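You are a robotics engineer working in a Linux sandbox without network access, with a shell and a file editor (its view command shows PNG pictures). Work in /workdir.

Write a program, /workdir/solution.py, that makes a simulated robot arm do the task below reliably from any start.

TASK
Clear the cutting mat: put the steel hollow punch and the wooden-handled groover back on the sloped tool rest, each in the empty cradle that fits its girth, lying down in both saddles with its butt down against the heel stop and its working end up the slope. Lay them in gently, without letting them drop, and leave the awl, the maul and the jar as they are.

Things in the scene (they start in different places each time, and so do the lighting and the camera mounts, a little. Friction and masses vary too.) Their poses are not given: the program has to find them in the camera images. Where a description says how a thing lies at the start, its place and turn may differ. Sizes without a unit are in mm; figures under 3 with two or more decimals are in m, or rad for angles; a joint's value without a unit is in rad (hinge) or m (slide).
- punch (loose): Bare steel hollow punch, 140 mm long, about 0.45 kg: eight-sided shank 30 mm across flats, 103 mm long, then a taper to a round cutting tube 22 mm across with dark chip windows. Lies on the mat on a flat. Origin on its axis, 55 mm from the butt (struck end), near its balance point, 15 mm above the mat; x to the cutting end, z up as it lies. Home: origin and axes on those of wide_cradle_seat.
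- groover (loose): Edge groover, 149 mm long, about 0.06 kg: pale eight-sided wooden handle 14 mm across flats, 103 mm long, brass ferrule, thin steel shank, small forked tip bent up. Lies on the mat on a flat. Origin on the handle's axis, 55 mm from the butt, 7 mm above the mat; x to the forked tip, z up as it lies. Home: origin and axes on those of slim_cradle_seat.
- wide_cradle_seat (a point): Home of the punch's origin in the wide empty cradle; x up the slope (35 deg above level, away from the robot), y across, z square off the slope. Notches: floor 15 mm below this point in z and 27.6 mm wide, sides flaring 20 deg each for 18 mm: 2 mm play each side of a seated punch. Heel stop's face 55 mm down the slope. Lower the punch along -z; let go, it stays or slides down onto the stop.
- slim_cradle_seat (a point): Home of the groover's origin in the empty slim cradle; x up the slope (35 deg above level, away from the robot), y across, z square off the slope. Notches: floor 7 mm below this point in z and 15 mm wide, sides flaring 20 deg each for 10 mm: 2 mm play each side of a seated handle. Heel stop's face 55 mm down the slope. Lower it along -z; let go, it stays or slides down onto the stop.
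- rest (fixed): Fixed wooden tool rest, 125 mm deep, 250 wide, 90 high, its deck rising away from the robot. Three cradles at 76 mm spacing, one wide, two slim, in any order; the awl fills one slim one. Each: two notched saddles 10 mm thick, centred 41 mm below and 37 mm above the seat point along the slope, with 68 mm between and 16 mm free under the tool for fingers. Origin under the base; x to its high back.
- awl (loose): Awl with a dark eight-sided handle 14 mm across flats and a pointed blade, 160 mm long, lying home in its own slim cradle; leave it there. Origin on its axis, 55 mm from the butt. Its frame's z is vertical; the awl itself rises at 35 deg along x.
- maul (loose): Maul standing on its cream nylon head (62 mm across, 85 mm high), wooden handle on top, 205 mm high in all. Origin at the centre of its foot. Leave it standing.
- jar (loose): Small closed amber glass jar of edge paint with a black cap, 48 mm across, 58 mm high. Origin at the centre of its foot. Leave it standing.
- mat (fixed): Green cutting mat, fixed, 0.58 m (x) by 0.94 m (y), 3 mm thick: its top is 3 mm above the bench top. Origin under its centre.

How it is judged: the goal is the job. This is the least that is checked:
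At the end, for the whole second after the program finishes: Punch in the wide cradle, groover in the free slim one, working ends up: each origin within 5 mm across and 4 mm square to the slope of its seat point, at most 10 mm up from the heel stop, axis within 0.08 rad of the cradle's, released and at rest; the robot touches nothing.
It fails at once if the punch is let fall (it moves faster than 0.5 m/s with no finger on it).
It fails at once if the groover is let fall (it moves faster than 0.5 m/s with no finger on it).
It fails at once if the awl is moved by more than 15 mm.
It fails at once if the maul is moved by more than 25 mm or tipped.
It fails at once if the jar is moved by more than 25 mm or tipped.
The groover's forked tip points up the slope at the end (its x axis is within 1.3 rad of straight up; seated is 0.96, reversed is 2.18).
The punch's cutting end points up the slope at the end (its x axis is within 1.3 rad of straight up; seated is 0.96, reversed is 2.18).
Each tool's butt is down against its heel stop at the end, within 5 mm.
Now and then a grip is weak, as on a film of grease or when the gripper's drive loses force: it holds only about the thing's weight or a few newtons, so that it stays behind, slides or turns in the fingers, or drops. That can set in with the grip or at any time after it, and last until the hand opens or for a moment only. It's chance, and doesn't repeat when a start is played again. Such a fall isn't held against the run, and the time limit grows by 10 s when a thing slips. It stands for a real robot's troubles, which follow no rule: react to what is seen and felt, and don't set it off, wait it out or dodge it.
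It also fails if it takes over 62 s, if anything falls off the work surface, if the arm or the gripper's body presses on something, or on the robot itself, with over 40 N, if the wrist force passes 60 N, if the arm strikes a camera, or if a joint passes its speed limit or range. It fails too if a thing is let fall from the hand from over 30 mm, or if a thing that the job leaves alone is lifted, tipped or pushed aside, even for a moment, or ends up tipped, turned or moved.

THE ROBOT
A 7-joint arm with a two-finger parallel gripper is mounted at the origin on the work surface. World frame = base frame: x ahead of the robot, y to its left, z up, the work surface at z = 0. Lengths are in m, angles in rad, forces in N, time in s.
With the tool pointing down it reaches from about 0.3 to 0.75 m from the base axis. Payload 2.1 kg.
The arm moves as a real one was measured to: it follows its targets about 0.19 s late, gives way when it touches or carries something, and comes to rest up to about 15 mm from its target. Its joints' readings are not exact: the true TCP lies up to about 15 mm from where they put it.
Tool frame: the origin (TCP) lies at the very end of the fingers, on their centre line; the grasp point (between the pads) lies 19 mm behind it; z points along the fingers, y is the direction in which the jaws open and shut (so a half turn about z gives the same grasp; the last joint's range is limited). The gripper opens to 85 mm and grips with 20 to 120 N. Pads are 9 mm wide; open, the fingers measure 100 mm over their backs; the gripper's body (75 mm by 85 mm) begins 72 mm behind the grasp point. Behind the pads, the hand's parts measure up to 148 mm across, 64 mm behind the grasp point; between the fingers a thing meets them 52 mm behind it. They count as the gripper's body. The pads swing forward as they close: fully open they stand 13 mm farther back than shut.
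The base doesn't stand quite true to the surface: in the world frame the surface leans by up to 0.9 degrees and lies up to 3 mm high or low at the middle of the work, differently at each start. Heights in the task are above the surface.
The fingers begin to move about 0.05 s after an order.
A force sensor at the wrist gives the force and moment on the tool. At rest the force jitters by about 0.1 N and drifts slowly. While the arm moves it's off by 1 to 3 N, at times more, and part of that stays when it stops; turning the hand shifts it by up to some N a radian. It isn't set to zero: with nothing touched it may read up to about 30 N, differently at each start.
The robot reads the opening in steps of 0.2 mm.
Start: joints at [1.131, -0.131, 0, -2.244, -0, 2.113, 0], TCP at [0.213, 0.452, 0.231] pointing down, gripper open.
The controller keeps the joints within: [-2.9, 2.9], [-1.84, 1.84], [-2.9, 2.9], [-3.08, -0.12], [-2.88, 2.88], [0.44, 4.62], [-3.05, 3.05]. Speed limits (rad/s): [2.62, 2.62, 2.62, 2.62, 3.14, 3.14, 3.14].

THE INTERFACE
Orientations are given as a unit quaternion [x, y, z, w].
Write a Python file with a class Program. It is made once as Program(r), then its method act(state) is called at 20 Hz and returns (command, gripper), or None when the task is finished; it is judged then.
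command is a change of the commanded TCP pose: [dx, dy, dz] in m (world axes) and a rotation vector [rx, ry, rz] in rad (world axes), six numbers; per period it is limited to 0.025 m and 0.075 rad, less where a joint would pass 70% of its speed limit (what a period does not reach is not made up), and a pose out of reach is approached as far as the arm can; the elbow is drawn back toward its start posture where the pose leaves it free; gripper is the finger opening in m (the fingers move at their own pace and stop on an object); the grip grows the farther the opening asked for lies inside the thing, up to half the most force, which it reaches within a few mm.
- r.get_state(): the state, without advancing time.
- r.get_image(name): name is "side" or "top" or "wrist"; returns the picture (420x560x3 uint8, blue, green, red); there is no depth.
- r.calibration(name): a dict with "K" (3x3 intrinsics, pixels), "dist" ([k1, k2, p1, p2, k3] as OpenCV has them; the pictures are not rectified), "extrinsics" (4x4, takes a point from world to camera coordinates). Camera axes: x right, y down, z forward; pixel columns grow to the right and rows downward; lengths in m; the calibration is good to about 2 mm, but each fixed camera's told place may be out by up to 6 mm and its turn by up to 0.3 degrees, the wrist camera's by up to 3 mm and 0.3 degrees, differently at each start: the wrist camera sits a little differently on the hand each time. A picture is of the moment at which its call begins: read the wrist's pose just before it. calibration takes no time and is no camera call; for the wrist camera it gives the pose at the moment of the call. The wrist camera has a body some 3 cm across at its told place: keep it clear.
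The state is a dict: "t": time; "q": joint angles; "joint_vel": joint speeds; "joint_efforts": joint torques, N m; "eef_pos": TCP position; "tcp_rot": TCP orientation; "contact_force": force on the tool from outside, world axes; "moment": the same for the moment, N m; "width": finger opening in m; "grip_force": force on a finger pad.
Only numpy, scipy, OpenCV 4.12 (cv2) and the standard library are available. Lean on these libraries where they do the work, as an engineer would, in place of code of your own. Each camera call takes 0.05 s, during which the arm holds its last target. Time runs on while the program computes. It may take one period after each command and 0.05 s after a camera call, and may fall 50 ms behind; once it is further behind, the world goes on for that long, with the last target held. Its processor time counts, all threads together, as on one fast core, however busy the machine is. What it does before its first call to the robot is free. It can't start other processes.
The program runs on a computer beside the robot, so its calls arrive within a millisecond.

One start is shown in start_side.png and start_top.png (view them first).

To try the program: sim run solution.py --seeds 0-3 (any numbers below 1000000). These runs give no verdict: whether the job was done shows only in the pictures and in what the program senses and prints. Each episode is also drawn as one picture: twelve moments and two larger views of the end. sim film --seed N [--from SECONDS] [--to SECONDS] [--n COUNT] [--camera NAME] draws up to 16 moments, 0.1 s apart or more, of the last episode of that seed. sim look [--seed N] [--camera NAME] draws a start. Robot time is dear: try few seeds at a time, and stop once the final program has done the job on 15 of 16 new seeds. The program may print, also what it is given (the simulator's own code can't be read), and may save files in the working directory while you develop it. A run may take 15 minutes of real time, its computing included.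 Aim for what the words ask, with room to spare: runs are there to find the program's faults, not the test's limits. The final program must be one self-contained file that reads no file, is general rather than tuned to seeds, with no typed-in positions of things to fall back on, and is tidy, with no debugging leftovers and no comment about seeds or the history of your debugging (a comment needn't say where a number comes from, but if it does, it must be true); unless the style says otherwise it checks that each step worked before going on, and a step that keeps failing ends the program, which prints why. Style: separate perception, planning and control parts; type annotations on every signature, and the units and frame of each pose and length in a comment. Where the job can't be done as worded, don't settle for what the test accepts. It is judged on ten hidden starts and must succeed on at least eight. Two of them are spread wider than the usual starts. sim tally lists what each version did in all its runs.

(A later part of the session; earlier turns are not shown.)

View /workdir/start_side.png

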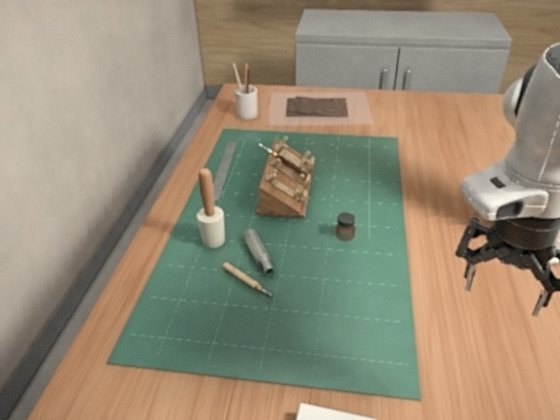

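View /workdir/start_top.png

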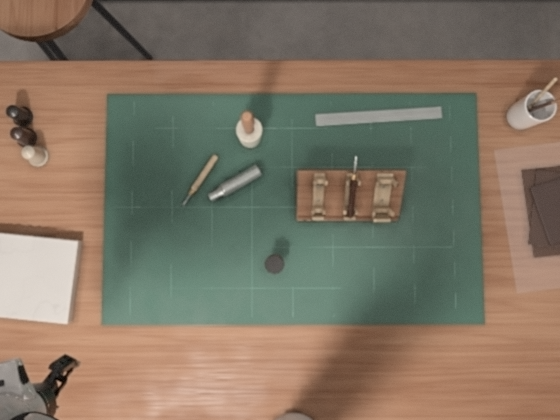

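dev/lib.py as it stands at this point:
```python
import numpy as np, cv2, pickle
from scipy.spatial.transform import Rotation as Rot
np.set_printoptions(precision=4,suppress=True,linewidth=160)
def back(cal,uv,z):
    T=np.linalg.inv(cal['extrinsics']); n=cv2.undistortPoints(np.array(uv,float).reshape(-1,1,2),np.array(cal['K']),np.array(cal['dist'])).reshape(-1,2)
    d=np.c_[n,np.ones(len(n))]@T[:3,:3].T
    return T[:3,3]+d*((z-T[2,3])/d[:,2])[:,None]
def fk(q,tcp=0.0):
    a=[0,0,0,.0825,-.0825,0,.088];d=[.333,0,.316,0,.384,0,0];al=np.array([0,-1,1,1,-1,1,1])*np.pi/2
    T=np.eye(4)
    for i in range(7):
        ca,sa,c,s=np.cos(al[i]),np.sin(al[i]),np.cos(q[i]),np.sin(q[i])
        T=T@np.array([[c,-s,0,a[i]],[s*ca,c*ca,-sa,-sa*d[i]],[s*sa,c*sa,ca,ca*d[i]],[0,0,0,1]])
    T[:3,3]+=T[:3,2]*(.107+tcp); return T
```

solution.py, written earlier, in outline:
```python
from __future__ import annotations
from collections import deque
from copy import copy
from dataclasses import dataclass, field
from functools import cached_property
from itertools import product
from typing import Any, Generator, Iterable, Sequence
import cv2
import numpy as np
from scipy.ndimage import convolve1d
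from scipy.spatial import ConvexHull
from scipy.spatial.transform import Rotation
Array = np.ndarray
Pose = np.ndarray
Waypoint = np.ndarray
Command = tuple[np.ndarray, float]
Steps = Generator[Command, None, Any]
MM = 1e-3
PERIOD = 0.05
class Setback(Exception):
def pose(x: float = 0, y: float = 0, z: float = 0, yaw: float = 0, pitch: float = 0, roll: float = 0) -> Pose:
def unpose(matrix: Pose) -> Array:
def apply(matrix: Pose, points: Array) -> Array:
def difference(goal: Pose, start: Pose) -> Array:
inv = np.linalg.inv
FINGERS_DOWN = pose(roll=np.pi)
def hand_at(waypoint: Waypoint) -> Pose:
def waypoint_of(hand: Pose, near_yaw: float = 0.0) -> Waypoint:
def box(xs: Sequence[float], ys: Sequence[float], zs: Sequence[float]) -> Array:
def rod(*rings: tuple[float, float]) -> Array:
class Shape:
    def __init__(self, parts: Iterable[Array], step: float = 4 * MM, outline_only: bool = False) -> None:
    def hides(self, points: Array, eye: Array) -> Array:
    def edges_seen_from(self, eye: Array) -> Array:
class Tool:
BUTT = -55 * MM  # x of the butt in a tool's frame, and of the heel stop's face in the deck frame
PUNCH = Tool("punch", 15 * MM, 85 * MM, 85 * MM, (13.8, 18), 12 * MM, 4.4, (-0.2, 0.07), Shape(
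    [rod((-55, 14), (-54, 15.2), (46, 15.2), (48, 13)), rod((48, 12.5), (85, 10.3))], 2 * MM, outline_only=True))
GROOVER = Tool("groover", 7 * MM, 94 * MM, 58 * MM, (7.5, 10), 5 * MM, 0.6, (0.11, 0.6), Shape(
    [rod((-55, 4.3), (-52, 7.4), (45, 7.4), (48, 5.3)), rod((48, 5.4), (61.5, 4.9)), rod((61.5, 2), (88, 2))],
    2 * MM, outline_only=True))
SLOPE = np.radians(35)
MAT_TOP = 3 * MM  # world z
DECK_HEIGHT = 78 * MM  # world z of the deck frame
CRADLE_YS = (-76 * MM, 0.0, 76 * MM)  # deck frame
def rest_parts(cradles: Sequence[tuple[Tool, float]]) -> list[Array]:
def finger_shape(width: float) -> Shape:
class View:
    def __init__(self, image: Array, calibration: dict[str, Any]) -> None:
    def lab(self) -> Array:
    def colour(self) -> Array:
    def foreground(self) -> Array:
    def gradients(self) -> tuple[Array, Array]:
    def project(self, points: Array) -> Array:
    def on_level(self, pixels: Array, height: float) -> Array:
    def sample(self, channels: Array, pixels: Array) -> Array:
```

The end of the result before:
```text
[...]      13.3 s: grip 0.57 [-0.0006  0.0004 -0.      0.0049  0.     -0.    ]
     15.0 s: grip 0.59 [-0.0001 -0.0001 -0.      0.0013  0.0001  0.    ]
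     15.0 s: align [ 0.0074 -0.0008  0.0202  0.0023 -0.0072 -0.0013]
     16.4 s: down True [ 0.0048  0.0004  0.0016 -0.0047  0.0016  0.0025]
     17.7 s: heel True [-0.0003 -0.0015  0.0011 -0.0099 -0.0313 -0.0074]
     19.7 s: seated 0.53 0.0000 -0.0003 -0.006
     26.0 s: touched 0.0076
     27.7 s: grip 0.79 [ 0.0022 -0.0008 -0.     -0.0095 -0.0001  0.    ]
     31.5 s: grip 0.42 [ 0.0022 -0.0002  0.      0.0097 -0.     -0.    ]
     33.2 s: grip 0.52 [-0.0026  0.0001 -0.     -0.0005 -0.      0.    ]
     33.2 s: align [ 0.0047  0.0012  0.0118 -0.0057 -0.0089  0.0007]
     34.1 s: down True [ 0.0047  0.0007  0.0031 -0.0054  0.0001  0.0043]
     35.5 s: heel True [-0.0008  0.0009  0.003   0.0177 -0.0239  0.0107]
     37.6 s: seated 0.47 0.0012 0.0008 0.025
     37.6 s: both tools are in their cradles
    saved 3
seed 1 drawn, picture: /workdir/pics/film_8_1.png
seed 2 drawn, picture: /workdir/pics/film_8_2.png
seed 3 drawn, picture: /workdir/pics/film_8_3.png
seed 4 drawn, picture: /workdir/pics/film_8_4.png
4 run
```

```bash
cd /workdir; python3 dev/show.py 2; cp m.png a.png; python3 dev/show.py 5; cp p.png b.png; python3 dev/show.py 3; python3 -c "
import sys;sys.path[:0]=['dev','.']
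from lib import *;import solution as S
log,views,fits,sc=pickle.load(open('data/runs/2.pkl','rb'))
T=sc.tools[S.PUNCH];print(S.unpose(T),sc.maul,S.apply(S.inv(T),sc.maul))"
```

View /workdir/a.png

View /workdir/m.png

View /workdir/b.png

```text
Traceback (most recent call last):
  File "<string>", line 5, in <module>
    T=sc.tools[S.PUNCH];print(S.unpose(T),sc.maul,S.apply(S.inv(T),sc.maul))
      ~~~~~~~~^^^^^^^^^
KeyError: Tool(name='punch', radius=0.015, tip=0.085, body_end=0.085, notch=(13.8, 18), grip_depth=0.012, weight=4.4, yellowness=(-0.2, 0.07), shape=<solution.Shape object at 0x7f39f19630e0>)
```

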